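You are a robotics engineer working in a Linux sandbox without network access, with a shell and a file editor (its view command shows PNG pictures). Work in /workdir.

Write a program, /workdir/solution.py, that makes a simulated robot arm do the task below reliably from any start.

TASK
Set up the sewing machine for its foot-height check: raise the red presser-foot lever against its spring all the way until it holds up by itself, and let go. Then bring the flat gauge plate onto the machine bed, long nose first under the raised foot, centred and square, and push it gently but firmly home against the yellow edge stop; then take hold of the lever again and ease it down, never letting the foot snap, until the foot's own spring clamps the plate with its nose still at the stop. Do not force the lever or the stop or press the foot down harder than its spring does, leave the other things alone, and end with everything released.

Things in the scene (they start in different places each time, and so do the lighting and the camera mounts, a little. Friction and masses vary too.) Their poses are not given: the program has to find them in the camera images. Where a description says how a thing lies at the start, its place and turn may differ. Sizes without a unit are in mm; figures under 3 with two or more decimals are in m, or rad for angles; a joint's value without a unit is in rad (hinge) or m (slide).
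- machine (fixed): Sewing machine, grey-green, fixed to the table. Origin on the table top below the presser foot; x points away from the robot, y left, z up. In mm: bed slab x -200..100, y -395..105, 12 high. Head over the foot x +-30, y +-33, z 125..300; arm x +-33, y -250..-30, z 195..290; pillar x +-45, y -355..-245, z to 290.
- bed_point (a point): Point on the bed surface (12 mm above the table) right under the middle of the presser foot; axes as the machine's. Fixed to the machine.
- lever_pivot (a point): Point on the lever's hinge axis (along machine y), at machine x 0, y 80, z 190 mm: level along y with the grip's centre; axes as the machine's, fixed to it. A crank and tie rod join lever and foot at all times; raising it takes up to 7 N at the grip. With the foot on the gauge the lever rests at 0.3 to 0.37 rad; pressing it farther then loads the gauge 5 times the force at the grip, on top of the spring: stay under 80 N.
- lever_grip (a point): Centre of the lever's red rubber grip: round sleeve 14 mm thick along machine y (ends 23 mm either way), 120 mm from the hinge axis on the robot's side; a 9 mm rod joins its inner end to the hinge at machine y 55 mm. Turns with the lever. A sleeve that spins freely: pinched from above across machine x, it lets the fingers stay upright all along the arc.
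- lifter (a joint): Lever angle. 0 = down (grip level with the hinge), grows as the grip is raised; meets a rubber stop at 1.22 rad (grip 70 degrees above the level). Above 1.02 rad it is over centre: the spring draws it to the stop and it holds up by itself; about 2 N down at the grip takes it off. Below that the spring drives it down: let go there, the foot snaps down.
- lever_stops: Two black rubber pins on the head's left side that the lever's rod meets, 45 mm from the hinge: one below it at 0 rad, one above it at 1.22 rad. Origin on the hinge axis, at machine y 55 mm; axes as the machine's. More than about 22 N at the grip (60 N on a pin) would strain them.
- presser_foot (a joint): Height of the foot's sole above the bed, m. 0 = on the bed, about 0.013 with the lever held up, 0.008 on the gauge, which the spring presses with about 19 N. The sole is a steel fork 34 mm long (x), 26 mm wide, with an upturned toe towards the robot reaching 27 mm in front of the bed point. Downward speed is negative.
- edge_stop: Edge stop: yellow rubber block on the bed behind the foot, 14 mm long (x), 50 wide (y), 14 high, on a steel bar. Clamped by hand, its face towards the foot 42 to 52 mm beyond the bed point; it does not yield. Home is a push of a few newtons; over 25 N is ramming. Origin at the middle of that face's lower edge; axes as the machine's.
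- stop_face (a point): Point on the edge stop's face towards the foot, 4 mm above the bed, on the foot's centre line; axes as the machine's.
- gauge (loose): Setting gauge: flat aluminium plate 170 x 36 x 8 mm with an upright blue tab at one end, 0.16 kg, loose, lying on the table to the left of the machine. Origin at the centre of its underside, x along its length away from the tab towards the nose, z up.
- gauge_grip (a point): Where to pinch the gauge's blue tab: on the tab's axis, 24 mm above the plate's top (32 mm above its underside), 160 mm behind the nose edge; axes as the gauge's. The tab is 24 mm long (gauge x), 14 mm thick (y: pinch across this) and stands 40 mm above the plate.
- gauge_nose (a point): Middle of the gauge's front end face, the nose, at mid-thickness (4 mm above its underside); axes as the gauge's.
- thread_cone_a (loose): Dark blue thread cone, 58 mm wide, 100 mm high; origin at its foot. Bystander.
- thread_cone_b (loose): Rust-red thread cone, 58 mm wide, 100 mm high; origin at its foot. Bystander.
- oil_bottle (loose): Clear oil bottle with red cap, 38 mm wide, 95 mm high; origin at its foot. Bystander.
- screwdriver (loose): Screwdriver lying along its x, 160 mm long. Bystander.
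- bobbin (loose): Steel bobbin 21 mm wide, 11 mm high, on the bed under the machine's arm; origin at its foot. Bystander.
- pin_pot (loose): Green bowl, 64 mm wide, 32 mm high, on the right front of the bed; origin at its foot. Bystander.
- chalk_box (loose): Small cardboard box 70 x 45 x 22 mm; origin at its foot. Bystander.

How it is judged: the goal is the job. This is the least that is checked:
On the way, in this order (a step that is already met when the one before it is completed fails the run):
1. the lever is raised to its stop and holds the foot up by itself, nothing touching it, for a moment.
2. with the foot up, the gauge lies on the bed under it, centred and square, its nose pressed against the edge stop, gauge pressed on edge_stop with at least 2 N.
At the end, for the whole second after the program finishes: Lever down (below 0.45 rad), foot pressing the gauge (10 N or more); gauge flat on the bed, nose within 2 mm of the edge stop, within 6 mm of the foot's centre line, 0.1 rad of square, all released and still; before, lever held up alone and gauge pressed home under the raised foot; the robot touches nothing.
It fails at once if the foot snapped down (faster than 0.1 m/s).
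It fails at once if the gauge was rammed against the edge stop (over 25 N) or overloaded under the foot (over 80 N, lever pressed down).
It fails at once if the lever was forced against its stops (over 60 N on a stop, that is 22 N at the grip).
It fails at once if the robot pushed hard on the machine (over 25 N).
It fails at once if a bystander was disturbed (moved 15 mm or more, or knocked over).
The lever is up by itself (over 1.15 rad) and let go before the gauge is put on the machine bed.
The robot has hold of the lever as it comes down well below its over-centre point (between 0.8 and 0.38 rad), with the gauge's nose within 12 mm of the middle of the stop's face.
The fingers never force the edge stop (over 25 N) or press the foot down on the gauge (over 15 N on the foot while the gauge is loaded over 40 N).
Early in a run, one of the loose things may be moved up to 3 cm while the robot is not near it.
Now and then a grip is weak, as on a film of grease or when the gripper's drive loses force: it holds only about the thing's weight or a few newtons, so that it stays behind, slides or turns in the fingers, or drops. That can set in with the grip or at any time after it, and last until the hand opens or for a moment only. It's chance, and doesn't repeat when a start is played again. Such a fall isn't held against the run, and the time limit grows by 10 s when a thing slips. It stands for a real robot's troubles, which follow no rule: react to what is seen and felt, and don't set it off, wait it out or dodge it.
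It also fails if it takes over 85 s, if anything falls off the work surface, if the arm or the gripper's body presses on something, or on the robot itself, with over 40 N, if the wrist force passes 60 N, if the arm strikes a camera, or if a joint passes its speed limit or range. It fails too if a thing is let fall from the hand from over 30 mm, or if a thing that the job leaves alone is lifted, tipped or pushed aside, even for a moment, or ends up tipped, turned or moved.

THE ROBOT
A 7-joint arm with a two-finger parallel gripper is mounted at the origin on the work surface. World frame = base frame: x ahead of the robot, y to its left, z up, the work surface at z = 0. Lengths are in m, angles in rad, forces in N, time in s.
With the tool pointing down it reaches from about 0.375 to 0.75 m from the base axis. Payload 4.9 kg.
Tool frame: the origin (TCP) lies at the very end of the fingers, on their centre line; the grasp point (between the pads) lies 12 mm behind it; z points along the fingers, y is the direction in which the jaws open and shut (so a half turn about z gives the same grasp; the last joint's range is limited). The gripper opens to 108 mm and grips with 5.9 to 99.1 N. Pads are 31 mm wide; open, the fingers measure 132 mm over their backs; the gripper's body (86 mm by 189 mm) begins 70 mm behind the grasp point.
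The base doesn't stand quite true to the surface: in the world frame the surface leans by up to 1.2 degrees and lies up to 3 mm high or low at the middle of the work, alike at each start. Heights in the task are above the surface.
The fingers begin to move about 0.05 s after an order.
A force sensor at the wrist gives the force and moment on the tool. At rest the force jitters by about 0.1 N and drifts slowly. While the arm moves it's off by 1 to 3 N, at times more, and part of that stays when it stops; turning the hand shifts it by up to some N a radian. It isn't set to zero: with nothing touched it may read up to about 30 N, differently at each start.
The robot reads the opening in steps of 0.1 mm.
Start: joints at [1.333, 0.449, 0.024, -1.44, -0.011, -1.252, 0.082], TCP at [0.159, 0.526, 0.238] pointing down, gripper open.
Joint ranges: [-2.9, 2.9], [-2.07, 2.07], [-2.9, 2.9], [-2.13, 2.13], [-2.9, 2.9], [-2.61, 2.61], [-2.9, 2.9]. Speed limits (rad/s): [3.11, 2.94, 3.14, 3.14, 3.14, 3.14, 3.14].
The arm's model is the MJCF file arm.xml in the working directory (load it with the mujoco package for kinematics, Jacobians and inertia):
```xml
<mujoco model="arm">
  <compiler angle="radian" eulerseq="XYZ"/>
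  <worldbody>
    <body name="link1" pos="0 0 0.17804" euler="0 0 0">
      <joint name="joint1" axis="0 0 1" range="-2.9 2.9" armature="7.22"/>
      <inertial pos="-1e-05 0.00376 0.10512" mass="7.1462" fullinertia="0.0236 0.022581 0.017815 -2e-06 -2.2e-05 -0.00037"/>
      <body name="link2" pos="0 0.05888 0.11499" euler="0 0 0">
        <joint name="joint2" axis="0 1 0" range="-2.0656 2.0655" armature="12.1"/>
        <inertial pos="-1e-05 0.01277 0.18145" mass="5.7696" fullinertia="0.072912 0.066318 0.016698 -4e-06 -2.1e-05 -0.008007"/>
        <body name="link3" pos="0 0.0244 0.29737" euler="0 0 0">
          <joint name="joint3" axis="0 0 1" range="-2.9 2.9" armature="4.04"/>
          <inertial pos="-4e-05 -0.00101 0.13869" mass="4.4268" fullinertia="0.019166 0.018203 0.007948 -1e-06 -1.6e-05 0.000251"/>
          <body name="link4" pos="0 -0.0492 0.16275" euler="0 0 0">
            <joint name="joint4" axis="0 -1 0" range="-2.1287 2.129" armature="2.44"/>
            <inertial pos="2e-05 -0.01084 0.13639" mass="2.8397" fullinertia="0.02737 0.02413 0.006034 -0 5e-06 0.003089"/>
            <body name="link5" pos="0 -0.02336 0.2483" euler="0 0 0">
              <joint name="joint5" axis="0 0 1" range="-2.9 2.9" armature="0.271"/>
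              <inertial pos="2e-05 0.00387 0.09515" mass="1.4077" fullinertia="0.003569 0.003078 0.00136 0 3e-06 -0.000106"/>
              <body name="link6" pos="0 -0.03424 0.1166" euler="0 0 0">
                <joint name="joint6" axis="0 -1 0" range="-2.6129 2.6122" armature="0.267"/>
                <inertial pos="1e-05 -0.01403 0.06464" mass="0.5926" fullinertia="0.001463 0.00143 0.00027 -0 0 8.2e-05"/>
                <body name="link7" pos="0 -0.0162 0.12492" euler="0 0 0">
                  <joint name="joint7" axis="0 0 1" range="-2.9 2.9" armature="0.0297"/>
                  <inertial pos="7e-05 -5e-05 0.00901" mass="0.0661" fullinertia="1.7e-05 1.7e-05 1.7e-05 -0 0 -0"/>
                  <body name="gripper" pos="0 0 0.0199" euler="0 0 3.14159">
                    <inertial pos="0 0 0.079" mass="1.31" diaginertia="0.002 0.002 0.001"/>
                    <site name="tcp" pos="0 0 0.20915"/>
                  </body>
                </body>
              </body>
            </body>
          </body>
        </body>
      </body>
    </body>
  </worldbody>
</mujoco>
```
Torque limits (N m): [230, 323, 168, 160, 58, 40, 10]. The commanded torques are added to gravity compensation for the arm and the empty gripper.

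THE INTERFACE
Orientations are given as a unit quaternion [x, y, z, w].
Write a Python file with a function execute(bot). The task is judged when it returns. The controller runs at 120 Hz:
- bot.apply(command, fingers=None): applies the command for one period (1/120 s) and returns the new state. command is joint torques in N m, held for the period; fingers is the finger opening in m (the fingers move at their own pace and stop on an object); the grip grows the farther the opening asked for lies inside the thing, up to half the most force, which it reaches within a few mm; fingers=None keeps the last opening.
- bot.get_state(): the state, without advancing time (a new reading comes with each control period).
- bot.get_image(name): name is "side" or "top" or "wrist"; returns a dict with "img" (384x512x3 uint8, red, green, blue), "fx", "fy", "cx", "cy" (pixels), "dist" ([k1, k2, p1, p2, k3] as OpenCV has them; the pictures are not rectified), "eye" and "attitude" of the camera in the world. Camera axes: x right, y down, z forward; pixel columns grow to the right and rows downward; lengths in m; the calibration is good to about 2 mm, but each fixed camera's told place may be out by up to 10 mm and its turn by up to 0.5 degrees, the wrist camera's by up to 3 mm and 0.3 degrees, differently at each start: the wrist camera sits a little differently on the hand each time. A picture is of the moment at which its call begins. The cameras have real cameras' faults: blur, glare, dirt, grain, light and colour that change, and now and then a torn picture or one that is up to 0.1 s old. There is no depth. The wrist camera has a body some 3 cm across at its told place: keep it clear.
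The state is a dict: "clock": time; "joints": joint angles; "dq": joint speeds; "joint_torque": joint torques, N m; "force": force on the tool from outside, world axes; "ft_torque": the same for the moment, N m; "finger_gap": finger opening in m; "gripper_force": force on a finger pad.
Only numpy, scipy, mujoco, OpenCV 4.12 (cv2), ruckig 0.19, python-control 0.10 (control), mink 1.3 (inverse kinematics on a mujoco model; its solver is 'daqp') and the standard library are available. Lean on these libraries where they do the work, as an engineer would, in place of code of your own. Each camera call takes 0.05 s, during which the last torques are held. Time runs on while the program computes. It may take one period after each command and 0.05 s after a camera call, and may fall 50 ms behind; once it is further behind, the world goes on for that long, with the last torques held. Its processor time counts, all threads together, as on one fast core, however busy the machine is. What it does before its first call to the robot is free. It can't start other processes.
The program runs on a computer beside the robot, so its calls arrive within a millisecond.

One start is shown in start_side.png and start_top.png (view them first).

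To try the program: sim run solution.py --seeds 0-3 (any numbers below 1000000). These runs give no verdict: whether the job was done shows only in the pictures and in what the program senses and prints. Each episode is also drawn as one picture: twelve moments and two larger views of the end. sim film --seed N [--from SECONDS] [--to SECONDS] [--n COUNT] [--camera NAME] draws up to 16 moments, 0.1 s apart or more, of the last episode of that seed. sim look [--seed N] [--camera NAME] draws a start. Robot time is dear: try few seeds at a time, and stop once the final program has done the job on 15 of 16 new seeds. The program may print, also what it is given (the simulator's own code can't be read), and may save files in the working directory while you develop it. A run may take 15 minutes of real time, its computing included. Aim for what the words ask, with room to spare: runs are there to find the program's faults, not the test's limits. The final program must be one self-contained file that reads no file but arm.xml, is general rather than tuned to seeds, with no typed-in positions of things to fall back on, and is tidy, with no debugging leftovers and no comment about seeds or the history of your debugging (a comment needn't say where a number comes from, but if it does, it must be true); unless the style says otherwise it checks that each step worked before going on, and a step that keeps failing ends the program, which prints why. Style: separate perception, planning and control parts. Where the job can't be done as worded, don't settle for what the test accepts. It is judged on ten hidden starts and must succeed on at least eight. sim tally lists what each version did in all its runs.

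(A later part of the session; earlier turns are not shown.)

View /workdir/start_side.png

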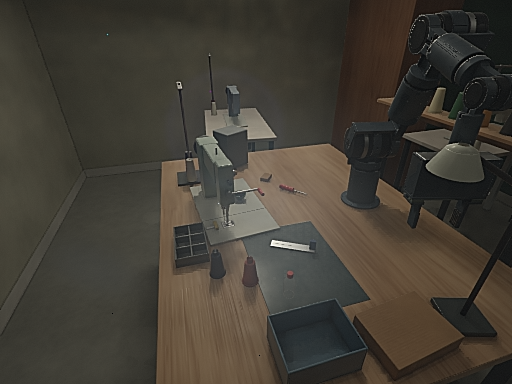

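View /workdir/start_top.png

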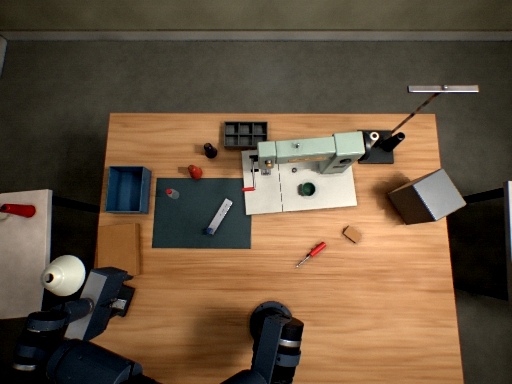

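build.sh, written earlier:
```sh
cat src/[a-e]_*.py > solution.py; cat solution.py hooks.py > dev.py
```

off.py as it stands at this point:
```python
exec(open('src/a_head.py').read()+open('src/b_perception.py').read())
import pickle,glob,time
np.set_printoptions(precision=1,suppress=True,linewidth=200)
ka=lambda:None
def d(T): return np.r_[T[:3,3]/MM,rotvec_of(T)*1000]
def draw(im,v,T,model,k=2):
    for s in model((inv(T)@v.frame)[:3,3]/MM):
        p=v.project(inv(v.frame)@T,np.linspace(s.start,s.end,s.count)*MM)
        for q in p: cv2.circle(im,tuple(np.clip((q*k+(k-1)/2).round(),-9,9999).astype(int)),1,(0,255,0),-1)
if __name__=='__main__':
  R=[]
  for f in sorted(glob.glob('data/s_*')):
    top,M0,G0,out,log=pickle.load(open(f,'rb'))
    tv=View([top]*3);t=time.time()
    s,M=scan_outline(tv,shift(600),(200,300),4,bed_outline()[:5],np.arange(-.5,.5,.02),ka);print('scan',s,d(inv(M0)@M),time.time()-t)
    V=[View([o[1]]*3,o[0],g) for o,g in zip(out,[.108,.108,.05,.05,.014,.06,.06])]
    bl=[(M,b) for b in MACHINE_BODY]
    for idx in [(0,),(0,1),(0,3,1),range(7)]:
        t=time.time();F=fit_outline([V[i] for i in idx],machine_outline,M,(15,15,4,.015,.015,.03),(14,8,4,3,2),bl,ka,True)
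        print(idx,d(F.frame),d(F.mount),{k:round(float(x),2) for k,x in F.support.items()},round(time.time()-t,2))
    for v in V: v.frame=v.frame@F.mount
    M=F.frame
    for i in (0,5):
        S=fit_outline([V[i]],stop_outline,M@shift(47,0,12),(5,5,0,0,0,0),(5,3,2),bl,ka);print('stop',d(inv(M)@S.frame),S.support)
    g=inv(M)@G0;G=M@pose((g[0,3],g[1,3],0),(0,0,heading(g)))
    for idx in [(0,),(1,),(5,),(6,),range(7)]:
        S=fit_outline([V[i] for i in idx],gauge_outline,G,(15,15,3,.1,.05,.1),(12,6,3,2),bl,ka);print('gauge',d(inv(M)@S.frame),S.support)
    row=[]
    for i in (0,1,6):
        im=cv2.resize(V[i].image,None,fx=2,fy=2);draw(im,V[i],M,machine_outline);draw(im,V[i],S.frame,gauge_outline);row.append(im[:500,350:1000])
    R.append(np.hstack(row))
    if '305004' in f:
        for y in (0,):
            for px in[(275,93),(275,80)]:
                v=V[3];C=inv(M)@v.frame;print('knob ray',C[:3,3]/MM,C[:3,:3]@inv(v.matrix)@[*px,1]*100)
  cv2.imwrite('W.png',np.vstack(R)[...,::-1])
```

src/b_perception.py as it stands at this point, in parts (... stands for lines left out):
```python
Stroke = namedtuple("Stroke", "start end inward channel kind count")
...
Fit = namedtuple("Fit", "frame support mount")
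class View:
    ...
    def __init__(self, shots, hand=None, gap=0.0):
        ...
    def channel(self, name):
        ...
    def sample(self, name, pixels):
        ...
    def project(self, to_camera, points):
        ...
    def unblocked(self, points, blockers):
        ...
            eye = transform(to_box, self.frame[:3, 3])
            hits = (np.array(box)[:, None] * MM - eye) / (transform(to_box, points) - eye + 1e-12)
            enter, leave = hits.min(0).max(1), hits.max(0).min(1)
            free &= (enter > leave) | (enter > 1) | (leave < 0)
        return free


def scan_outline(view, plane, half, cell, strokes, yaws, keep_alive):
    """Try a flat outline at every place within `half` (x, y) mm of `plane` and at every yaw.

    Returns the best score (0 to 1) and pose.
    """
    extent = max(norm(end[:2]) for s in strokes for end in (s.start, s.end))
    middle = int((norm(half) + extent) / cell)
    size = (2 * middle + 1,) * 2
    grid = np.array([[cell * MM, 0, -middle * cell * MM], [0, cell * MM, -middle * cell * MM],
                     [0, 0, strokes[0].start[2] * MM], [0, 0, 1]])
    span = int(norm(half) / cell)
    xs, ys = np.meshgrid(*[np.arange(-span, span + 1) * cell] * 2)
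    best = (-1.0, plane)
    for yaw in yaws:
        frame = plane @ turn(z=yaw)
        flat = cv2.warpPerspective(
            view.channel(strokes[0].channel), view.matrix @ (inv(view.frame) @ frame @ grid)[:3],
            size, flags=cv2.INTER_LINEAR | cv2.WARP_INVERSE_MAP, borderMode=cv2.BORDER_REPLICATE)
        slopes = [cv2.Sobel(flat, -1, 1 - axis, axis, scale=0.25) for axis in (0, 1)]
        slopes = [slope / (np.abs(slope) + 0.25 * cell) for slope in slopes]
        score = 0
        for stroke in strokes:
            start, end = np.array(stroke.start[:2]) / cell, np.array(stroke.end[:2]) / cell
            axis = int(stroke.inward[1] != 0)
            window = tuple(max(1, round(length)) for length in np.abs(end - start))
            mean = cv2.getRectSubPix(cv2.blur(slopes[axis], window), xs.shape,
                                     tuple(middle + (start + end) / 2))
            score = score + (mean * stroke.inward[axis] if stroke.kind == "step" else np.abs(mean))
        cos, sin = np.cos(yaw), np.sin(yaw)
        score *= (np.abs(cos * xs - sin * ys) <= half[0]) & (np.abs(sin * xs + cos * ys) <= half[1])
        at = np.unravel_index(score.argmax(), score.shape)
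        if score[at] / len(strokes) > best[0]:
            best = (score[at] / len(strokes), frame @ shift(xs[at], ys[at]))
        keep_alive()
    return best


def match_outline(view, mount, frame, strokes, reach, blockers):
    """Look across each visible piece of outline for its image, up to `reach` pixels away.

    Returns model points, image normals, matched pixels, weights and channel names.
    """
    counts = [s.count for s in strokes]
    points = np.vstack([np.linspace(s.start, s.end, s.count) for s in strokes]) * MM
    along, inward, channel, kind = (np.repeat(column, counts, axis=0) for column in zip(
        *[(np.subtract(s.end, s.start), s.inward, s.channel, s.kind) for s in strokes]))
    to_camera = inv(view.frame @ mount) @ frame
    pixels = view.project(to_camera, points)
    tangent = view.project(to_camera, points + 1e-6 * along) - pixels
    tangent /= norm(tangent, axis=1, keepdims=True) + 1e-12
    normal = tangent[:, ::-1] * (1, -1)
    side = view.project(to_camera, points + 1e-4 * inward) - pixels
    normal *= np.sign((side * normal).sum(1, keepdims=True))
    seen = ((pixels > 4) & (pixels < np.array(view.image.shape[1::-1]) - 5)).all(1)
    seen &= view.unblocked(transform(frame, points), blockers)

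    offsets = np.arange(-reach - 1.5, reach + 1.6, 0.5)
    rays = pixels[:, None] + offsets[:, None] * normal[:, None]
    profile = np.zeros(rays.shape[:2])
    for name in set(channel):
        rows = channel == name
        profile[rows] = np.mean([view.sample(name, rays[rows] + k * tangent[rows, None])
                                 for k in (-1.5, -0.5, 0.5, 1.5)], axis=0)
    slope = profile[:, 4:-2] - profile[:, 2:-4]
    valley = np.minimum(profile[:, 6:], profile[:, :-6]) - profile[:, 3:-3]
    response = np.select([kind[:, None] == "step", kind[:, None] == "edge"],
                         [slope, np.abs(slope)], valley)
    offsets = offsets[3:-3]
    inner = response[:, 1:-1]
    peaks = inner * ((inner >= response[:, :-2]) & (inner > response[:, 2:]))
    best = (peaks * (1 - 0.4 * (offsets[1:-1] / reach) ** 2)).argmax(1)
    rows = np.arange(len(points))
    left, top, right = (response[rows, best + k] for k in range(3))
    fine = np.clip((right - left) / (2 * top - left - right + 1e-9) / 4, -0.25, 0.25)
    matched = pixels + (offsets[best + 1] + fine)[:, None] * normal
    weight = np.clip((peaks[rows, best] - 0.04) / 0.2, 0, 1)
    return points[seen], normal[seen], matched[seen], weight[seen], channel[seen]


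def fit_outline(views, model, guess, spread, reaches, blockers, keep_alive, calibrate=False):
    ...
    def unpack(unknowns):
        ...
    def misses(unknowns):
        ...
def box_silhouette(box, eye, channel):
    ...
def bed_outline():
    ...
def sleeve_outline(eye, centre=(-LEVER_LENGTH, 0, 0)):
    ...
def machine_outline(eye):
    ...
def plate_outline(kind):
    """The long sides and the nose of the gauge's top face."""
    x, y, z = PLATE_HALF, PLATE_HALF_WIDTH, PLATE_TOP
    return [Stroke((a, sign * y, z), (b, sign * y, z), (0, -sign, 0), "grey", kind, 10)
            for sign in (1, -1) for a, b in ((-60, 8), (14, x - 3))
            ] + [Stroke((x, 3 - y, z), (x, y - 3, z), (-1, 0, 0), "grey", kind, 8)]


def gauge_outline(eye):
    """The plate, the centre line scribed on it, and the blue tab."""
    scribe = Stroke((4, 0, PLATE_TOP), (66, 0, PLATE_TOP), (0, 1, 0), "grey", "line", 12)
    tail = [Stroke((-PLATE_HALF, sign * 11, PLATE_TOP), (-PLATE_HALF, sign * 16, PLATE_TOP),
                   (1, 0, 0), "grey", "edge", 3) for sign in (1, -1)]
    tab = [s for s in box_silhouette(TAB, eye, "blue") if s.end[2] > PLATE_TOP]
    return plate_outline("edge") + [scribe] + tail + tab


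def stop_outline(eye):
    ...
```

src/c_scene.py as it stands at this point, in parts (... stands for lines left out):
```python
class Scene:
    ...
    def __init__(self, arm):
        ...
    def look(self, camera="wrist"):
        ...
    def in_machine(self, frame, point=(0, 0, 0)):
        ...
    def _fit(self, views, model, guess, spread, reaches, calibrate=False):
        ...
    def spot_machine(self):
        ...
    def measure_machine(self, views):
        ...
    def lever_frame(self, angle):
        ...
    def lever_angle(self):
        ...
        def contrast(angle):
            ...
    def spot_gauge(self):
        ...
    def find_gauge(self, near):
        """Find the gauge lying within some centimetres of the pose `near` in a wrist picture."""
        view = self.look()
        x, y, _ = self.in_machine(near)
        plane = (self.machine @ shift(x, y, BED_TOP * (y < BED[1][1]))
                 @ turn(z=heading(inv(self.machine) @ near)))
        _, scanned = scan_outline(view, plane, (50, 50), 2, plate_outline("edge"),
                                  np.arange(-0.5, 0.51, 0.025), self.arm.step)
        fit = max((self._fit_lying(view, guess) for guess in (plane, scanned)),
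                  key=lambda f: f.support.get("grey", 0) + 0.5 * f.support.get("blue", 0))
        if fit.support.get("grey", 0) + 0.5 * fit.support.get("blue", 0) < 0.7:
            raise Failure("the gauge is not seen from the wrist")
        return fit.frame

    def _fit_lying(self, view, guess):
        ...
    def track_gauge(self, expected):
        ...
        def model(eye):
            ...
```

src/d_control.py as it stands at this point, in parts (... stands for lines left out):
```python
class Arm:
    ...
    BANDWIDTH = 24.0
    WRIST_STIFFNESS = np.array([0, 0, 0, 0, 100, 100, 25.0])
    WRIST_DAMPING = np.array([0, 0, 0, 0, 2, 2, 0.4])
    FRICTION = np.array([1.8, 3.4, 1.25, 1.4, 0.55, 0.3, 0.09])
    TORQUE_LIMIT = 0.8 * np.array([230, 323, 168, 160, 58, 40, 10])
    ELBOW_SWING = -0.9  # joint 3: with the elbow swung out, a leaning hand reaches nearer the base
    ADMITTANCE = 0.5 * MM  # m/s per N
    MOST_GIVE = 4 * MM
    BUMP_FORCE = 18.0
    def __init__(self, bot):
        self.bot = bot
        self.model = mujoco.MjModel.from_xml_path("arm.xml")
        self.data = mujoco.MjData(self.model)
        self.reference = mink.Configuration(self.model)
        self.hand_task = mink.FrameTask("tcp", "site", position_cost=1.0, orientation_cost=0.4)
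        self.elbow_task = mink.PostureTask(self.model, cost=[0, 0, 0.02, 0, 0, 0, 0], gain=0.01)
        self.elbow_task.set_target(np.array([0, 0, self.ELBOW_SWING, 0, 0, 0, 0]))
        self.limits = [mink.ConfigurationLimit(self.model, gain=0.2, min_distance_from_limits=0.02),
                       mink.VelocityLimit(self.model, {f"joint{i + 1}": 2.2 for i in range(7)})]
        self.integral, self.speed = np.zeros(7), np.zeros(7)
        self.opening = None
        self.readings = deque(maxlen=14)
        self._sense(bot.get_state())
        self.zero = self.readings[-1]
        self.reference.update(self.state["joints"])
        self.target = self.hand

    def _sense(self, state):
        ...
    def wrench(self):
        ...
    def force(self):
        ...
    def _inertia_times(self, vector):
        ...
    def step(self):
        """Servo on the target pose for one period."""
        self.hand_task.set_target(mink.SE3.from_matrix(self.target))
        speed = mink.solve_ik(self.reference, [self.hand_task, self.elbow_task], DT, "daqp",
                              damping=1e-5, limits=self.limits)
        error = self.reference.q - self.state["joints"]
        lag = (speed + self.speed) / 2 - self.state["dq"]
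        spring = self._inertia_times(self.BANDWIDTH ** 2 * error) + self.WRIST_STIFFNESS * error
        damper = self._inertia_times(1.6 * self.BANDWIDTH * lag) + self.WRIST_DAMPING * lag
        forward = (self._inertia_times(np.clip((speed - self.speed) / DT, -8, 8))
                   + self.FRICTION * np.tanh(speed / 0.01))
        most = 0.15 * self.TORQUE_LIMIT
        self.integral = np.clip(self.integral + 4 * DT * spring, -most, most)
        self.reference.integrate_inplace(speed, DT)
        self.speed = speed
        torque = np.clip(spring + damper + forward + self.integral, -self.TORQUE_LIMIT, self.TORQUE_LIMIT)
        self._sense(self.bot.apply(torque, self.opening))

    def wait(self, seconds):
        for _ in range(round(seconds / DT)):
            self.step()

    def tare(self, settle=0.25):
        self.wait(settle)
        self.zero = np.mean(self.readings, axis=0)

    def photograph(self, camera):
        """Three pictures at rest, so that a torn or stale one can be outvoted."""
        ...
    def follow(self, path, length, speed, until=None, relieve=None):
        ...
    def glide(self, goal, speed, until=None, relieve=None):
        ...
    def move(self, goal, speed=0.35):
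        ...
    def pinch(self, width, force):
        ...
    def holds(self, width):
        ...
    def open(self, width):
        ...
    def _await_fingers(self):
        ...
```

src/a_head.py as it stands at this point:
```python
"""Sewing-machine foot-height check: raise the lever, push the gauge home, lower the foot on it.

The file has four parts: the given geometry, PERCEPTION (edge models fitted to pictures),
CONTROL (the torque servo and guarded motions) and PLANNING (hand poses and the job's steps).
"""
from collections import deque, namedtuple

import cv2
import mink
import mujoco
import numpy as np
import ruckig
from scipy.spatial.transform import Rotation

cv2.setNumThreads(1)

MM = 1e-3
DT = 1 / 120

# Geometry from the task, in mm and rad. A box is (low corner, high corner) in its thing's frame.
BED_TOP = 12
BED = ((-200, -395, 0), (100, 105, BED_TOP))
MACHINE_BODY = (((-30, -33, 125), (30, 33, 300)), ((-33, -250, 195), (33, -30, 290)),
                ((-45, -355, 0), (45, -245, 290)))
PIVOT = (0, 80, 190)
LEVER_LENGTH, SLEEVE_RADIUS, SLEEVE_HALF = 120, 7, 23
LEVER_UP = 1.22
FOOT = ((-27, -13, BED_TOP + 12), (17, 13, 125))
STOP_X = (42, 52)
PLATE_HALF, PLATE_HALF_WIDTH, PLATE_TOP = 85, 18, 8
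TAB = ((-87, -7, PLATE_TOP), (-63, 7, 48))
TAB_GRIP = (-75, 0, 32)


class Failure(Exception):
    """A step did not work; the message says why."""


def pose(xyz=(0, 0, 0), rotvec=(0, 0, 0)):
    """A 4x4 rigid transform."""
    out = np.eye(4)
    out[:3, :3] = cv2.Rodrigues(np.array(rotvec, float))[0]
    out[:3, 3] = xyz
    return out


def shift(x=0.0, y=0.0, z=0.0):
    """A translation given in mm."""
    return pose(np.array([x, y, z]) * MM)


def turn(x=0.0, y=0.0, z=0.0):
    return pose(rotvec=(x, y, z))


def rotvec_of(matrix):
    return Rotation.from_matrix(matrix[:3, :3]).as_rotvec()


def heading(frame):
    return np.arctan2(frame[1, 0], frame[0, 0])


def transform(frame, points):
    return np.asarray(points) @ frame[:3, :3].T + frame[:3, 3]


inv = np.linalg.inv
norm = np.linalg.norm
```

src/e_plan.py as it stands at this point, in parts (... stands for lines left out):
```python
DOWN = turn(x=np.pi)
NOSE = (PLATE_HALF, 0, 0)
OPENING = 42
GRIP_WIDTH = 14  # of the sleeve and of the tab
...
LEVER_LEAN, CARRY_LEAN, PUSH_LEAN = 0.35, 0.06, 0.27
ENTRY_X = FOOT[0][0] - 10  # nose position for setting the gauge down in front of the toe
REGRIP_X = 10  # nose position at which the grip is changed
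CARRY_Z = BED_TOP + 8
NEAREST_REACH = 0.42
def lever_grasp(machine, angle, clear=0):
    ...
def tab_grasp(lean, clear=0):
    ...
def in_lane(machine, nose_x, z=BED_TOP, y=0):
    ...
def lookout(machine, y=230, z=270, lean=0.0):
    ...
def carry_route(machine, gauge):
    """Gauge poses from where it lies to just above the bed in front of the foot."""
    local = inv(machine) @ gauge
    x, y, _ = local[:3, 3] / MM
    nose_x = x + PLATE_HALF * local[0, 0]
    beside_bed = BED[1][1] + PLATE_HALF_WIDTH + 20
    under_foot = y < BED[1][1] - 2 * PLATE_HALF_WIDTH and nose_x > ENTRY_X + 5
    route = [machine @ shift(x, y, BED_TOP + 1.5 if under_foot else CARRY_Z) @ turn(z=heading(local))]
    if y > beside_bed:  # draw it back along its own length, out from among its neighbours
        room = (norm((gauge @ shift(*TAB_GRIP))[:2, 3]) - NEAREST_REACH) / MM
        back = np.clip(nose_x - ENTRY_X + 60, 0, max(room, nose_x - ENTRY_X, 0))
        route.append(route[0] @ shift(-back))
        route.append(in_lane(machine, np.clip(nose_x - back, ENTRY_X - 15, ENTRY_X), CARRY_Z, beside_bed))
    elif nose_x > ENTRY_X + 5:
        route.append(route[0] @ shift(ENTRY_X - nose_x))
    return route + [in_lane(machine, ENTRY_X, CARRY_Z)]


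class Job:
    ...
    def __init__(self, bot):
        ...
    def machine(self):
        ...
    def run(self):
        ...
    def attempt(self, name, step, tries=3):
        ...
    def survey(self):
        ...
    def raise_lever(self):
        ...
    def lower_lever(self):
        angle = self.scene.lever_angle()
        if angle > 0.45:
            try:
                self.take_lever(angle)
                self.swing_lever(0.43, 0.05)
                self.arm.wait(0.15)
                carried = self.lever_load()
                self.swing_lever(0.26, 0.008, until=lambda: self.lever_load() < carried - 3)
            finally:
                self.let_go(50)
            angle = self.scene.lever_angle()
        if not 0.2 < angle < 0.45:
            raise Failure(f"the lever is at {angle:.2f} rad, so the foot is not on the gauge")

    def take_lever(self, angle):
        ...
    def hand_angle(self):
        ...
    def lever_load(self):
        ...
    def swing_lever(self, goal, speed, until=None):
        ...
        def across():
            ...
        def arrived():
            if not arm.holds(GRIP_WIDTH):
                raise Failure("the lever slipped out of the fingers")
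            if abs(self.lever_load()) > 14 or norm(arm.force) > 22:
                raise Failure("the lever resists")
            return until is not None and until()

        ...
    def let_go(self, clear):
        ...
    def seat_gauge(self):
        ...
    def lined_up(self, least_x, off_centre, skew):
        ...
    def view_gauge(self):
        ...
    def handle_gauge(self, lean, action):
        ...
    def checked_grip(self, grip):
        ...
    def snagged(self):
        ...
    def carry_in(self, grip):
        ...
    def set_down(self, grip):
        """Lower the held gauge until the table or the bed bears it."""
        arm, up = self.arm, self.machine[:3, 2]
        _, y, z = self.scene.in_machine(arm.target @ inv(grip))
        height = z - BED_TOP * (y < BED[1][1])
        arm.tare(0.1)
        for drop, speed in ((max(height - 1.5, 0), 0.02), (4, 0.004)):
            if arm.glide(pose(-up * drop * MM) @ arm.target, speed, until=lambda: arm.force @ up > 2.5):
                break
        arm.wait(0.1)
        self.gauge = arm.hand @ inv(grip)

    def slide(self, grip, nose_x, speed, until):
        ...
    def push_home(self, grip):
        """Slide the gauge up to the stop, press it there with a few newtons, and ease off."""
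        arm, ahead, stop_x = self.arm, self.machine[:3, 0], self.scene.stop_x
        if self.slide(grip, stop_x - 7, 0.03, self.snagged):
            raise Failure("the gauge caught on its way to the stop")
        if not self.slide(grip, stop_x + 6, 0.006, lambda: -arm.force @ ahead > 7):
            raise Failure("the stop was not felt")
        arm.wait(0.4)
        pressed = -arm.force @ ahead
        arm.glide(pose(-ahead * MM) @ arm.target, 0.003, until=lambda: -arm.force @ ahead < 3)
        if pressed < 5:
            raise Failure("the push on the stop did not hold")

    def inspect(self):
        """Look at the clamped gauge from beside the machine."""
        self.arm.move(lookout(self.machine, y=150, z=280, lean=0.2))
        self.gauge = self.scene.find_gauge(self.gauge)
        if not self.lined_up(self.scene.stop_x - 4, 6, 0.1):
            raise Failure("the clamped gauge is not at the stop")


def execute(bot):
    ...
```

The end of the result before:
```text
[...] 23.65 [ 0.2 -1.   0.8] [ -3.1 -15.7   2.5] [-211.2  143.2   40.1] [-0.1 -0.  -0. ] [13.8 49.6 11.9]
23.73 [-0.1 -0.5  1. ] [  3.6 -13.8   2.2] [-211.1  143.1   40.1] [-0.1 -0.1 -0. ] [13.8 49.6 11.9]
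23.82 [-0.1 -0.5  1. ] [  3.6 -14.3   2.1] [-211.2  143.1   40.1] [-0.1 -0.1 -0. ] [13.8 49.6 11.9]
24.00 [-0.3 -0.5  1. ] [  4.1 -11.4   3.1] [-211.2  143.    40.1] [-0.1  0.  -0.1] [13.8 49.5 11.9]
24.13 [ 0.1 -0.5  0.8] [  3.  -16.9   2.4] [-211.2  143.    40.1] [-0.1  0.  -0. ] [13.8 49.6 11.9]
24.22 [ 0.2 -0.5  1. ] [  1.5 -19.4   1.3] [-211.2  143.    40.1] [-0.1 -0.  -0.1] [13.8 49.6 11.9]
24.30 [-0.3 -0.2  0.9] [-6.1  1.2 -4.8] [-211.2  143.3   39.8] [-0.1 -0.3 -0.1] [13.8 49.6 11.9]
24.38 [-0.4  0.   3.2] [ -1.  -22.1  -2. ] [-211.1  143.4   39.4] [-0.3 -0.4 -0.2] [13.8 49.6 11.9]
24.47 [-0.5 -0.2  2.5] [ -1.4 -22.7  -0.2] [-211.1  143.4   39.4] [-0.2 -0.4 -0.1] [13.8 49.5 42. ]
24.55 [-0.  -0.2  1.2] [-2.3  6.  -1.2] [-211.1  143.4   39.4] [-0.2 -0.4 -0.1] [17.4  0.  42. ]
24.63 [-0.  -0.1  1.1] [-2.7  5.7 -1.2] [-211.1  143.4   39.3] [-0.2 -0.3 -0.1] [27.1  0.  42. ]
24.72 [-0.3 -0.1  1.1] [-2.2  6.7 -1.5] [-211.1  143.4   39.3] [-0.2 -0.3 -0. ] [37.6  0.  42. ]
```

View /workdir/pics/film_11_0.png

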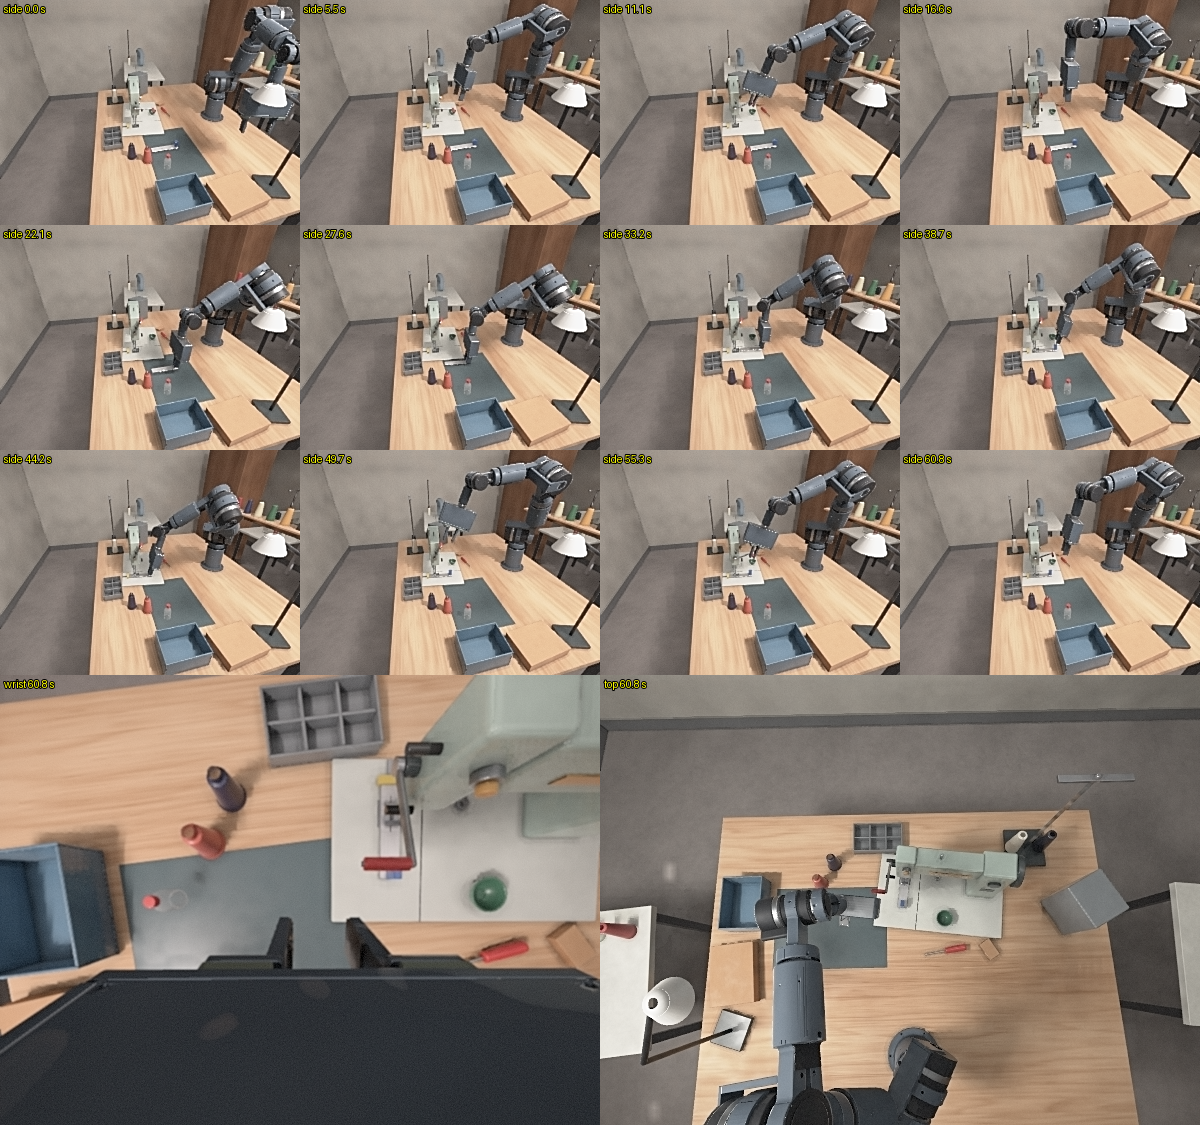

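```bash
cd /workdir; cat > ed.py <<'E'
def ed(f,*pairs):
    s=open('src/'+f).read()
    for a,b in zip(pairs[::2],pairs[1::2]):
        assert s.count(a)==1,(a,s.count(a)); s=s.replace(a,b)
    open('src/'+f,'w').write(s)
E
python - <<'E'
from ed import ed
s=open('src/b_perception.py').read()
a=s.index('def scan_outline');b=s.index('def match_outline')
s=s[:a]+'''def scan_outline(view, plane, half, cell, strokes, yaws, keep_alive):
    """Try level strokes at every place within `half` (x, y) mm of `plane` and at every yaw.

    The places lie on a grid of `cell` mm. Returns the best score (0 to 1) and pose.
    """
    extent = max(norm(end[:2]) for s in strokes for end in (s.start, s.end))
    span, middle = int(norm(half) / cell), int((norm(half) + extent) / cell)
    xs, ys = np.meshgrid(*[np.arange(-span, span + 1) * cell] * 2)

    def slopes_from_above(frame, channel, z):
        corner = inv(view.frame) @ frame @ shift(-middle * cell, -middle * cell, z)
        flat = cv2.warpPerspective(
            view.channel(channel), view.matrix @ corner[:3, [0, 1, 3]] * (cell * MM, cell * MM, 1),
            (2 * middle + 1,) * 2, flags=cv2.INTER_LINEAR | cv2.WARP_INVERSE_MAP,
            borderMode=cv2.BORDER_REPLICATE)
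        raw = [cv2.Sobel(flat, -1, 1 - axis, axis, scale=0.25) for axis in (0, 1)]
        return [slope / (np.abs(slope) + 0.25 * cell) for slope in raw]

    best = (-1.0, plane)
    for yaw in yaws:
        frame = plane @ turn(z=yaw)
        slopes = {layer: slopes_from_above(frame, *layer)
                  for layer in {(s.channel, s.start[2]) for s in strokes}}
        score = 0
        for stroke in strokes:
            start, end = np.array(stroke.start[:2]) / cell, np.array(stroke.end[:2]) / cell
            axis = int(stroke.inward[1] != 0)
            window = tuple(max(1, round(length)) for length in np.abs(end - start))
            mean = cv2.getRectSubPix(cv2.blur(slopes[stroke.channel, stroke.start[2]][axis], window),
                                     xs.shape, tuple(middle + (start + end) / 2))
            score = score + (mean * stroke.inward[axis] if stroke.kind == "step" else np.abs(mean))
        cos, sin = np.cos(yaw), np.sin(yaw)
        score *= (np.abs(cos * xs - sin * ys) <= half[0]) & (np.abs(sin * xs + cos * ys) <= half[1])
        at = np.unravel_index(score.argmax(), score.shape)
        if score[at] / len(strokes) > best[0]:
            best = (score[at] / len(strokes), frame @ shift(xs[at], ys[at]))
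        keep_alive()
    return best


'''+s[b:]
open('src/b_perception.py','w').write(s)
ed('b_perception.py','def gauge_outline(eye):','''def tab_top_outline():
    (x0, y0, _), (x1, y1, z) = TAB
    return [Stroke((x0, y0, z), (x1, y0, z), (0, 1, 0), "blue", "step", 5),
            Stroke((x0, y1, z), (x1, y1, z), (0, -1, 0), "blue", "step", 5),
            Stroke((x0, y0, z), (x0, y1, z), (1, 0, 0), "blue", "step", 5),
            Stroke((x1, y0, z), (x1, y1, z), (-1, 0, 0), "blue", "step", 5)]


def gauge_outline(eye):''')
ed('c_scene.py','''plate_outline("edge"),
''','''plate_outline("edge") + tab_top_outline(),
''','''        fit = max((self._fit_lying(view, guess) for guess in (plane, scanned)),
                  key=lambda f: f.support.get("grey", 0) + 0.5 * f.support.get("blue", 0))
        if fit.support.get("grey", 0) + 0.5 * fit.support.get("blue", 0) < 0.7:
''','''
        def quality(fit):
            return fit.support.get("grey", 0) + 0.7 * fit.support.get("blue", 0)

        fit = max((self._fit_lying(view, guess) for guess in (plane, scanned)), key=quality)
        if quality(fit) < 0.8:
''')
ed('d_control.py','''        self.opening = None
''','''        self.integrating = True
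        self.opening = None
''','''        most = 0.15 * self.TORQUE_LIMIT
        self.integral = np.clip(self.integral + 4 * DT * spring, -most, most)
''','''        if self.integrating:
            most = 0.15 * self.TORQUE_LIMIT
            self.integral = np.clip(self.integral + 4 * DT * spring, -most, most)
''','''    def tare(self''','''    @contextmanager
    def springy(self):
        """Hold the servo's integral, so that the force on a hard contact does not build up."""
        self.integrating = False
        try:
            yield
        finally:
            self.integrating = True

    def tare(self''')
ed('a_head.py','namedtuple\n','namedtuple\nfrom contextlib import contextmanager\n')
s=open('src/e_plan.py').read()
a=s.index('        if not self.slide(grip, stop_x + 6');b=s.index('    def inspect')
ed('e_plan.py',s[a:b],'''        with arm.springy():
            self.slide(grip, stop_x + 6, 0.006, lambda: -arm.force @ ahead > 7.5)
            arm.wait(0.4)
            pressed = -arm.force @ ahead
            arm.glide(arm.hand, 0.01)
        if pressed < 4:
            raise Failure("no steady push on the stop was felt")

''','''                self.swing_lever(0.43, 0.05)
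                self.arm.wait(0.15)
                carried = self.lever_load()
                self.swing_lever(0.26, 0.008, until=lambda: self.lever_load() < carried - 3)
''','''                self.swing_lever(0.41, 0.05,
                                 until=lambda: self.hand_angle() < 0.6 and self.lever_load() < -1)
                self.arm.wait(0.15)
                landed = max(self.lever_load() - 2.5, -1)  # the gauge takes the spring off the hand
                self.swing_lever(0.26, 0.007, until=lambda: self.lever_load() < landed)
''','if abs(self.lever_load()) > 14 or','if not -8 < self.lever_load() < 14 or',
'    if y > beside_bed:','    if y > beside_bed + 20:',
'''        for drop, speed in ((max(height - 1.5, 0), 0.02), (4, 0.004)):
            if arm.glide(pose(-up * drop * MM) @ arm.target, speed, until=lambda: arm.force @ up > 2.5):
                break
''','''        if not arm.glide(pose(-up * max(height - 1.5, 0) * MM) @ arm.target, 0.02,
                         until=lambda: arm.force @ up > 6):
            arm.glide(pose(-up * 4 * MM) @ arm.target, 0.004, until=lambda: arm.force @ up > 2.5)
''','lookout(self.machine, y=150, z=280, lean=0.2)','lookout(self.machine, y=240, z=250)')
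E
cat > summ.py <<'E'
import sys,re
for k in re.findall(r'key (\d+)',open(sys.argv[1]).read()):
    print('==',k)
    for l in open(f'data/r_{k}.txt'):
        if re.search(sys.argv[2],l): print(re.sub(r' +',' ',l.rstrip()))
E
sh build.sh; sim run dev.py --seeds 6-9 | tee o.txt; python summ.py o.txt 'machine_o|stop_o|sleeve|gauge_o|swing|push|set_d|EXC'
```

```text
seed 6: ran (53.4 s)
  peaks (forces smoothed over 0.04 s; joint_speed as a share of its limit): {'wrist_N': 10.23, 'joint_speed': 0.57}
  printed:
      7.0 s  finding the machine: done
     14.7 s  raising the lever: done
     39.4 s  bringing the gauge home: done
     49.5 s  lowering the lever: done
     51.9 s  the last check: done
    key 32946 q4 -1.994 track 2.2
seed 7: ran (51.87 s)
  peaks (forces smoothed over 0.04 s; joint_speed as a share of its limit): {'wrist_N': 9.29, 'joint_speed': 0.58}
  printed:
      7.1 s  finding the machine: done
     14.8 s  raising the lever: done
     37.8 s  bringing the gauge home: done
     48.0 s  lowering the lever: done
     50.4 s  the last check: done
    key 18118 q4 -1.89 track 2.2
seed 8: ran (68.36 s)
  peaks (forces smoothed over 0.04 s; joint_speed as a share of its limit): {'wrist_N': 9.99, 'joint_speed': 0.58}
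  printed:
      6.9 s  finding the machine: done
     14.6 s  raising the lever: done
     39.2 s  bringing the gauge home: no steady push on the stop was felt
     46.8 s  bringing the gauge home: no steady push on the stop was felt
     54.5 s  bringing the gauge home: done
     64.5 s  lowering the lever: done
     66.9 s  the last check: done
    key 1639 q4 -2.007 track 2.3
seed 9: ran (60.64 s)
  peaks (forces smoothed over 0.04 s; joint_speed as a share of its limit): {'wrist_N': 9.13, 'joint_speed': 0.6}
  printed:
      7.0 s  finding the machine: done
     14.8 s  raising the lever: done
     39.0 s  bringing the gauge home: the gauge does not lie centred and square at the stop
     46.7 s  bringing the gauge home: done
     56.8 s  lowering the lever: done
     59.1 s  the last check: done
    key 33300 q4 -1.939 track 2.2
seed 6 drawn, picture: /workdir/pics/film_15_6.png
seed 7 drawn, picture: /workdir/pics/film_15_7.png
seed 8 drawn, picture: /workdir/pics/film_15_8.png
seed 9 drawn, picture: /workdir/pics/film_15_9.png
4 run
== 32946
6.87 fit machine_outline [601.5 61.1 -2.2 -18.5 -5.9 -32.4] d [ 4.2 1.1 -2.2 -18.5 -6.1 -12.4] {'pale': 0.98, 'red': 1.0}
6.97 fit stop_outline [53.3 -3.1 12. 0. 0. -0. ] d [ 6.3 -3.1 0. 0. 0. -0. ] {'yellow': 0.85}
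7.35 fit sleeve_outline [ 0. 80.6 190. 0. -4.1 0. ] d [ 0. 0.6 0. 0. -4.1 0. ] {'red': 1.0}
9.91-12.12 swing_lever None nose [ 23.9 236.4 6.4] ang 1.144 F [-0.1 -0.7 1.4] max 8.0 grip [13.6 26. 13. ]
12.28-13.37 swing_lever None nose [ 23.9 236.4 6.4] ang 1.243 F [-3.1 -1.2 1.7] max 3.8 grip [13.6 25.9 13. ]
14.72 fit sleeve_outline [ 0. 79.8 190. 0. 1231.9 0. ] d [-0. -0.2 0. 0. -8.1 0. ] {'red': 1.0}
18.23 fit gauge_outline [-55.4 212.9 0. 0. 0. 232.7] d [ 2.3 -2.9 0. 0. -0. -19.7] {'grey': 0.83, 'blue': 0.3}
18.29 fit gauge_outline [-29. 219.2 0. 0. -0. 232.1] d [ 1.5 1.3 0. 0. -0. 4.8] {'grey': 0.95, 'blue': 0.5}
26.40-27.69 set_down None nose [-36.9 -0.1 11.6] ang -0.629 F [0.3 0.1 0.9] max 7.2 grip [13.8 49.5 11.9]
31.48 fit gauge_outline [-76.8 0.4 12. 0. -0. 7.5] d [-1.8 0.2 0. 0. -0. 7.3] {'grey': 0.89, 'blue': 0.76}
31.54 fit gauge_outline [-76.8 0.4 12. 0. -0. 7.6] d [ 0.1 0.2 0. -0. 0. 7.4] {'grey': 0.87, 'blue': 0.8}
33.86-37.52 push_home None nose [51.7 0.1 11.6] ang -0.919 F [-3.3 -0.2 4.9] max 11.7 grip [13.8 49.6 11.9]
39.34 fit gauge_outline [-33.4 -0.1 12. 0. 0. 12.9] d [-0.1 -0.2 0. 0. 0. 12.4] {'grey': 0.91, 'blue': 0.88}
39.41 fit gauge_outline [-33.4 1.4 12. 0. 0. 44.7] d [ 0. -0.6 0. 0. 0. -5.7] {'grey': 0.59, 'blue': 0.8}
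42.12 fit sleeve_outline [ 0. 80. 190. -0. 1242.8 -0. ] d [0. 0. 0. 0. 2.8 0. ] {'red': 1.0}
44.85-47.02 swing_lever None nose [51.6 1. 12. ] ang 0.409 F [-0.3 2.6 -4. ] max 5.2 grip [13.6 25.9 13. ]
47.17-48.20 swing_lever None nose [51.6 1. 12. ] ang 0.354 F [-2.5 2.2 -0.4] max 4.9 grip [13.6 25.9 13. ]
49.55 fit sleeve_outline [ 0. 80.2 190. 0. 344.5 -0. ] d [ 0. 0.2 0. -0. 4.5 -0. ] {'red': 1.0}
51.83 fit gauge_outline [-33.3 -1.2 12. 0. 0. -3.2] d [ 0.1 -1. 0. 0. -0. -16.1] {'grey': 0.69, 'blue': 0.88}
51.90 fit gauge_outline [-33.3 -1.1 12. 0. -0. -4.5] d [0.2 1. 0. 0. 0. 7.6] {'grey': 0.7, 'blue': 0.92}
== 18118
6.97 fit machine_outline [641.2 56.4 -2.1 -21.9 -10.6 -71.9] d [ 1.7 2.8 -2.1 -21.5 -11.3 -11.9] {'pale': 0.97, 'red': 1.0}
7.08 fit stop_outline [45.5 -2.5 12. -0. -0. 0. ] d [-1.5 -2.5 -0. -0. -0. 0. ] {'yellow': 0.76}
7.46 fit sleeve_outline [ 0. 80.2 190. -0. -5.5 -0. ] d [ 0. 0.2 0. -0. -5.5 -0. ] {'red': 1.0}
10.01-12.22 swing_lever None nose [-96.7 188.4 7.2] ang 1.147 F [ 0.4 -1.4 0.9] max 7.5 grip [13.6 26. 13. ]
12.38-13.47 swing_lever None nose [-96.7 188.4 7.2] ang 1.246 F [-2.7 -1.6 1.1] max 3.4 grip [13.6 25.9 13. ]
14.82 fit sleeve_outline [ -0. 79.4 190. -0. 1234.4 0. ] d [-0. -0.6 -0. -0. -5.6 0. ] {'red': 1.0}
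18.35 fit gauge_outline [-180.6 178.7 0. -0. -0. 89. ] d [ 0.6 -3.7 0. 0. -0. 17. ] {'grey': 0.8, 'blue': 0.45}
18.42 fit gauge_outline [-191.5 177.7 0. -0. 0. 88.4] d [-0.4 0.2 0. -0. -0. 16.4] {'grey': 0.97, 'blue': 0.9}
25.13-26.50 set_down None nose [-36.9 -0.1 11.3] ang -0.630 F [0. 0.1 0.4] max 5.3 grip [13.8 49.5 11.9]
30.28 fit gauge_outline [-74.5 -0.2 12. -0. -0. -2.3] d [ 0.4 -0.3 0. -0. 0. -2.3] {'grey': 0.96, 'blue': 0.72}
30.35 fit gauge_outline [-74.5 -0.2 12. -0. -0. -2.3] d [ 0.4 -0.3 0. 0. -0. -2.3] {'grey': 0.96, 'blue': 0.72}
32.67-35.96 push_home None nose [44.6 0.3 11.3] ang -0.890 F [-2.9 -0.7 3.1] max 10.5 grip [13.8 49.5 11.9]
37.77 fit gauge_outline [-40.6 -2.2 12. -0. -0. -41.8] d [ -0.2 -2.4 0. -0. 0. -42.2] {'grey': 0.76, 'blue': 0.8}
37.84 fit gauge_outline [-40.6 0.1 12. -0. -0. 2.7] d [ -0.2 -2.1 0. -0. -0. -22.6] {'grey': 0.92, 'blue': 0.8}
40.53 fit sleeve_outline [ -0. 80. 190. -0. 1246.7 0. ] d [-0. 0. -0. -0. 6.7 0. ] {'red': 0.87}
43.27-45.44 swing_lever None nose [44.4 0.4 12. ] ang 0.409 F [-0.4 3.2 -3.2] max 4.9 grip [13.6 25.9 13. ]
45.59-46.67 swing_lever None nose [44.4 0.4 12. ] ang 0.351 F [-2.7 2.3 0.3] max 4.8 grip [13.6 25.9 13. ]
48.02 fit sleeve_outline [ -0. 79.7 190. -0. 347.8 0. ] d [-0. -0.3 -0. -0. 7.8 0. ] {'red': 1.0}
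50.30 fit gauge_outline [-39.8 -0.3 12. -0. 0. 3.3] d [ 0.8 -0.4 -0. -0. -0. 0.5] {'grey': 0.78, 'blue': 1.0}
50.37 fit gauge_outline [-39.8 -0.3 12. -0. 0. 3.3] d [ 0.8 -0.4 0. -0. 0. 0.5] {'grey': 0.78, 'blue': 1.0}
== 1639
6.78 fit machine_outline [592.8 103.7 -2.4 -22.4 -9.3 75.2] d [ -5. 7.9 -2.4 -22.7 -8.6 15.2] {'pale': 0.97, 'red': 1.0}
6.88 fit stop_outline [51.5 -2.4 12. -0. -0. -0. ] d [ 4.5 -2.4 -0. -0. -0. -0. ] {'yellow': 0.79}
7.27 fit sleeve_outline [ -0. 79.6 190. -0. -7.6 -0. ] d [-0. -0.4 0. -0. -7.6 -0. ] {'red': 1.0}
9.82-12.03 swing_lever None nose [-11.2 210.6 7.3] ang 1.148 F [ 0.5 -2.2 0.1] max 7.8 grip [13.6 26. 13. ]
12.18-13.28 swing_lever None nose [-11.2 210.6 7.3] ang 1.249 F [-3.3 -1.1 2. ] max 4.0 grip [13.6 25.9 13. ]
14.63 fit sleeve_outline [ 0. 79.2 190. 0. 1233.8 -0. ] d [-0. -0.8 0. 0. -6.2 -0. ] {'red': 1.0}
18.13 fit gauge_outline [-92.7 227.2 -0. -0. -0. -98.2] d [ 2. 5.5 -0. -0. -0. 36.9] {'grey': 0.39, 'blue': 0.2}
18.20 fit gauge_outline [ -81. 229. -0. -0. -0. -158.6] d [-0.9 -0.8 0. -0. -0. 1.5] {'grey': 1.0, 'blue': 0.64}
26.43-27.82 set_down None nose [-36.9 -0.1 11.2] ang -0.630 F [-0.1 0. 0.9] max 4.9 grip [13.8 49.5 11.9]
31.61 fit gauge_outline [-75.4 -0.2 12. -0. -0. -2.2] d [-0.5 -0.3 0. -0. 0. -2.2] {'grey': 0.98, 'blue': 0.64}
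31.68 fit gauge_outline [-75.4 -0.2 12. -0. -0. -2.2] d [-0.5 -0.3 0. -0. -0. -2.2] {'grey': 0.98, 'blue': 0.64}
33.99-38.22 push_home EXC nose [57.6 0.2 9.3] ang -0.955 F [-0.4 0.2 0.3] max 1.3 grip [13.9 8.1 8.2]
40.02 fit gauge_outline [-33.7 0.4 12. -0. -0. -12.2] d [ -6.3 0.3 0. -0. -0. -12.3] {'grey': 0.94, 'blue': 0.5}
40.09 fit gauge_outline [-33.8 0.4 12. -0. -0. -12.2] d [ -0.3 0.3 0. -0. -0. -12.3] {'grey': 0.94, 'blue': 0.65}
42.39-45.74 push_home EXC nose [57.6 0.6 10.1] ang -0.952 F [ 0.1 -0.3 0.2] max 1.3 grip [13.9 5.9 8.2]
47.55 fit gauge_outline [-34. 1.2 12. -0. -0. -8.3] d [-6.5 0.7 -0. -0. -0. -9.2] {'grey': 0.94, 'blue': 0.75}
47.62 fit gauge_outline [-34.1 1.2 12. -0. -0. -8.3] d [-0.7 0.7 0. 0. -0. -9.2] {'grey': 0.94, 'blue': 0.75}
49.92-52.58 push_home None nose [51. 0.7 11.4] ang -0.917 F [-2.6 0.5 4. ] max 11.8 grip [13.8 49.5 11.9]
54.40 fit gauge_outline [-34.1 1.3 12. -0. -0. -1.2] d [-0.1 0.7 0. -0. -0. -2.6] {'grey': 0.97, 'blue': 0.6}
54.47 fit gauge_outline [-34.1 1.3 12. -0. -0. -1.2] d [-0.1 0.7 0. -0. -0. -2.6] {'grey': 0.97, 'blue': 0.6}
57.17 fit sleeve_outline [ 0. 80. 190. -0. 1244.5 -0. ] d [ 0. -0. 0. 0. 4.5 -0. ] {'red': 1.0}
59.91-62.08 swing_lever None nose [50.9 1.2 12. ] ang 0.408 F [-0.5 3.4 -3.8] max 5.4 grip [13.6 25.9 13. ]
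62.23-63.16 swing_lever None nose [50.9 1.2 12. ] ang 0.359 F [-2.3 2.5 -0.3] max 5.3 grip [13.6 25.9 13. ]
64.51 fit sleeve_outline [ 0. 79.7 190. -0. 346.8 -0. ] d [ 0. -0.3 0. -0. 6.8 -0. ] {'red': 1.0}
66.79 fit gauge_outline [-34.8 0.4 12. -0. -0. -1.4] d [-0.7 -0.9 0. -0. -0. -0.2] {'grey': 0.74, 'blue': 0.84}
66.86 fit gauge_outline [-34.9 0.4 12. -0. 0. -1.4] d [ 1.3 -0.9 0. 0. -0. -0.1] {'grey': 0.74, 'blue': 0.84}
== 33300
6.95 fit machine_outline [627. 48.5 -1.7 -21. -8.4 73. ] d [ -9.2 -1.9 -1.7 -21.3 -7.6 -7. ] {'pale': 0.98, 'red': 1.0}
7.05 fit stop_outline [50.4 -2.4 12. -0. 0. -0. ] d [ 3.4 -2.4 0. -0. 0. -0. ] {'yellow': 0.88}
7.43 fit sleeve_outline [ 0. 80.1 190. -0. 7.9 -0. ] d [ 0. 0.1 0. -0. 7.9 -0. ] {'red': 1.0}
9.97-12.18 swing_lever None nose [-54.7 224.6 6.9] ang 1.148 F [ 0.3 -0.8 0.6] max 7.9 grip [13.6 26. 13. ]
12.33-13.43 swing_lever None nose [-54.7 224.6 6.9] ang 1.247 F [-3.1 -1.5 1.9] max 3.9 grip [13.6 25.9 13. ]
14.78 fit sleeve_outline [ 0. 79. 190. 0. 1237.3 -0. ] d [-0. -1. -0. 0. -2.7 -0. ] {'red': 1.0}
18.30 fit gauge_outline [-133.1 247.4 0. -0. 0. -239.3] d [ 3.4 4. 0. 0. -0. -6.4] {'grey': 0.88, 'blue': 0.72}
18.37 fit gauge_outline [-128. 246.1 0. -0. 0. -239.5] d [ 0.8 -0. 0. 0. -0. -6.6] {'grey': 1.0, 'blue': 0.64}
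26.33-27.66 set_down None nose [-36.9 -0.1 11.5] ang -0.629 F [0.1 0.1 1.1] max 5.6 grip [13.8 49.5 11.9]
31.44 fit gauge_outline [-76.1 -0. 12. 0. 0. -3.7] d [-1.1 -0.1 0. 0. 0. -3.6] {'grey': 0.89, 'blue': 0.8}
31.51 fit gauge_outline [-76. -0. 12. -0. -0. -2.2] d [ -1.1 -2.1 0. 0. -0. -27.1] {'grey': 0.91, 'blue': 0.8}
33.83-37.06 push_home None nose [48.4 0.2 11.5] ang -0.905 F [-2.5 0.3 2.7] max 10.4 grip [13.8 49.5 11.9]
38.89 fit gauge_outline [-36. 2.6 12. -0. 0. 42.1] d [ 0.6 2.4 0. 0. -0. 41.9] {'grey': 0.64, 'blue': 0.88}
38.96 fit gauge_outline [-35.9 2.7 12. -0. 0. 43.7] d [-1.2 0.5 -0. -0. -0. 18.4] {'grey': 0.67, 'blue': 0.84}
40.09 fit gauge_outline [-36.6 1.8 12. -0. -0. 35.7] d [-0.8 -0.9 0. 0. -0. -8.1] {'grey': 0.71, 'blue': 0.6}
40.16 fit gauge_outline [-36.5 1.3 12. -0. -0. 27.7] d [-0.7 -1.3 0. 0. -0. 9. ] {'grey': 0.76, 'blue': 0.6}
42.48-44.84 push_home None nose [48.4 0.6 11.5] ang -0.905 F [-2.9 -0.3 4.6] max 9.5 grip [13.8 49.5 11.9]
46.66 fit gauge_outline [-35.9 1.4 12. -0. 0. 18.8] d [ 0.7 0.8 0. 0. -0. 18.5] {'grey': 0.74, 'blue': 0.88}
46.73 fit gauge_outline [-35.9 2.8 12. -0. 0. 43.8] d [-1.3 0.2 0. -0. 0. 18.5] {'grey': 0.7, 'blue': 0.84}
49.42 fit sleeve_outline [ 0. 80. 190. 0. 1248.7 -0. ] d [-0. 0. -0. 0. 8.7 -0. ] {'red': 1.0}
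52.17-54.34 swing_lever None nose [49.1 3. 12. ] ang 0.408 F [-0.6 3. -3.6] max 5.4 grip [13.6 25.9 13. ]
54.49-55.44 swing_lever None nose [49.1 3. 12. ] ang 0.357 F [-2.4 2.3 -0.2] max 4.7 grip [13.6 25.9 13. ]
56.79 fit sleeve_outline [ 0. 79.8 190. -0. 354.1 -0. ] d [ 0. -0.2 0. 0. -5.9 -0. ] {'red': 1.0}
59.08 fit gauge_outline [-36.9 -0.5 12. 0. 0. -14.7] d [ -1. -1.9 0. 0. -0. -33.5] {'grey': 0.92, 'blue': 0.68}
59.14 fit gauge_outline [-36.9 -0.5 12. 0. 0. -16.3] d [ 1.1 0. 0. -0. 0. 14.9] {'grey': 0.92, 'blue': 0.72}
```

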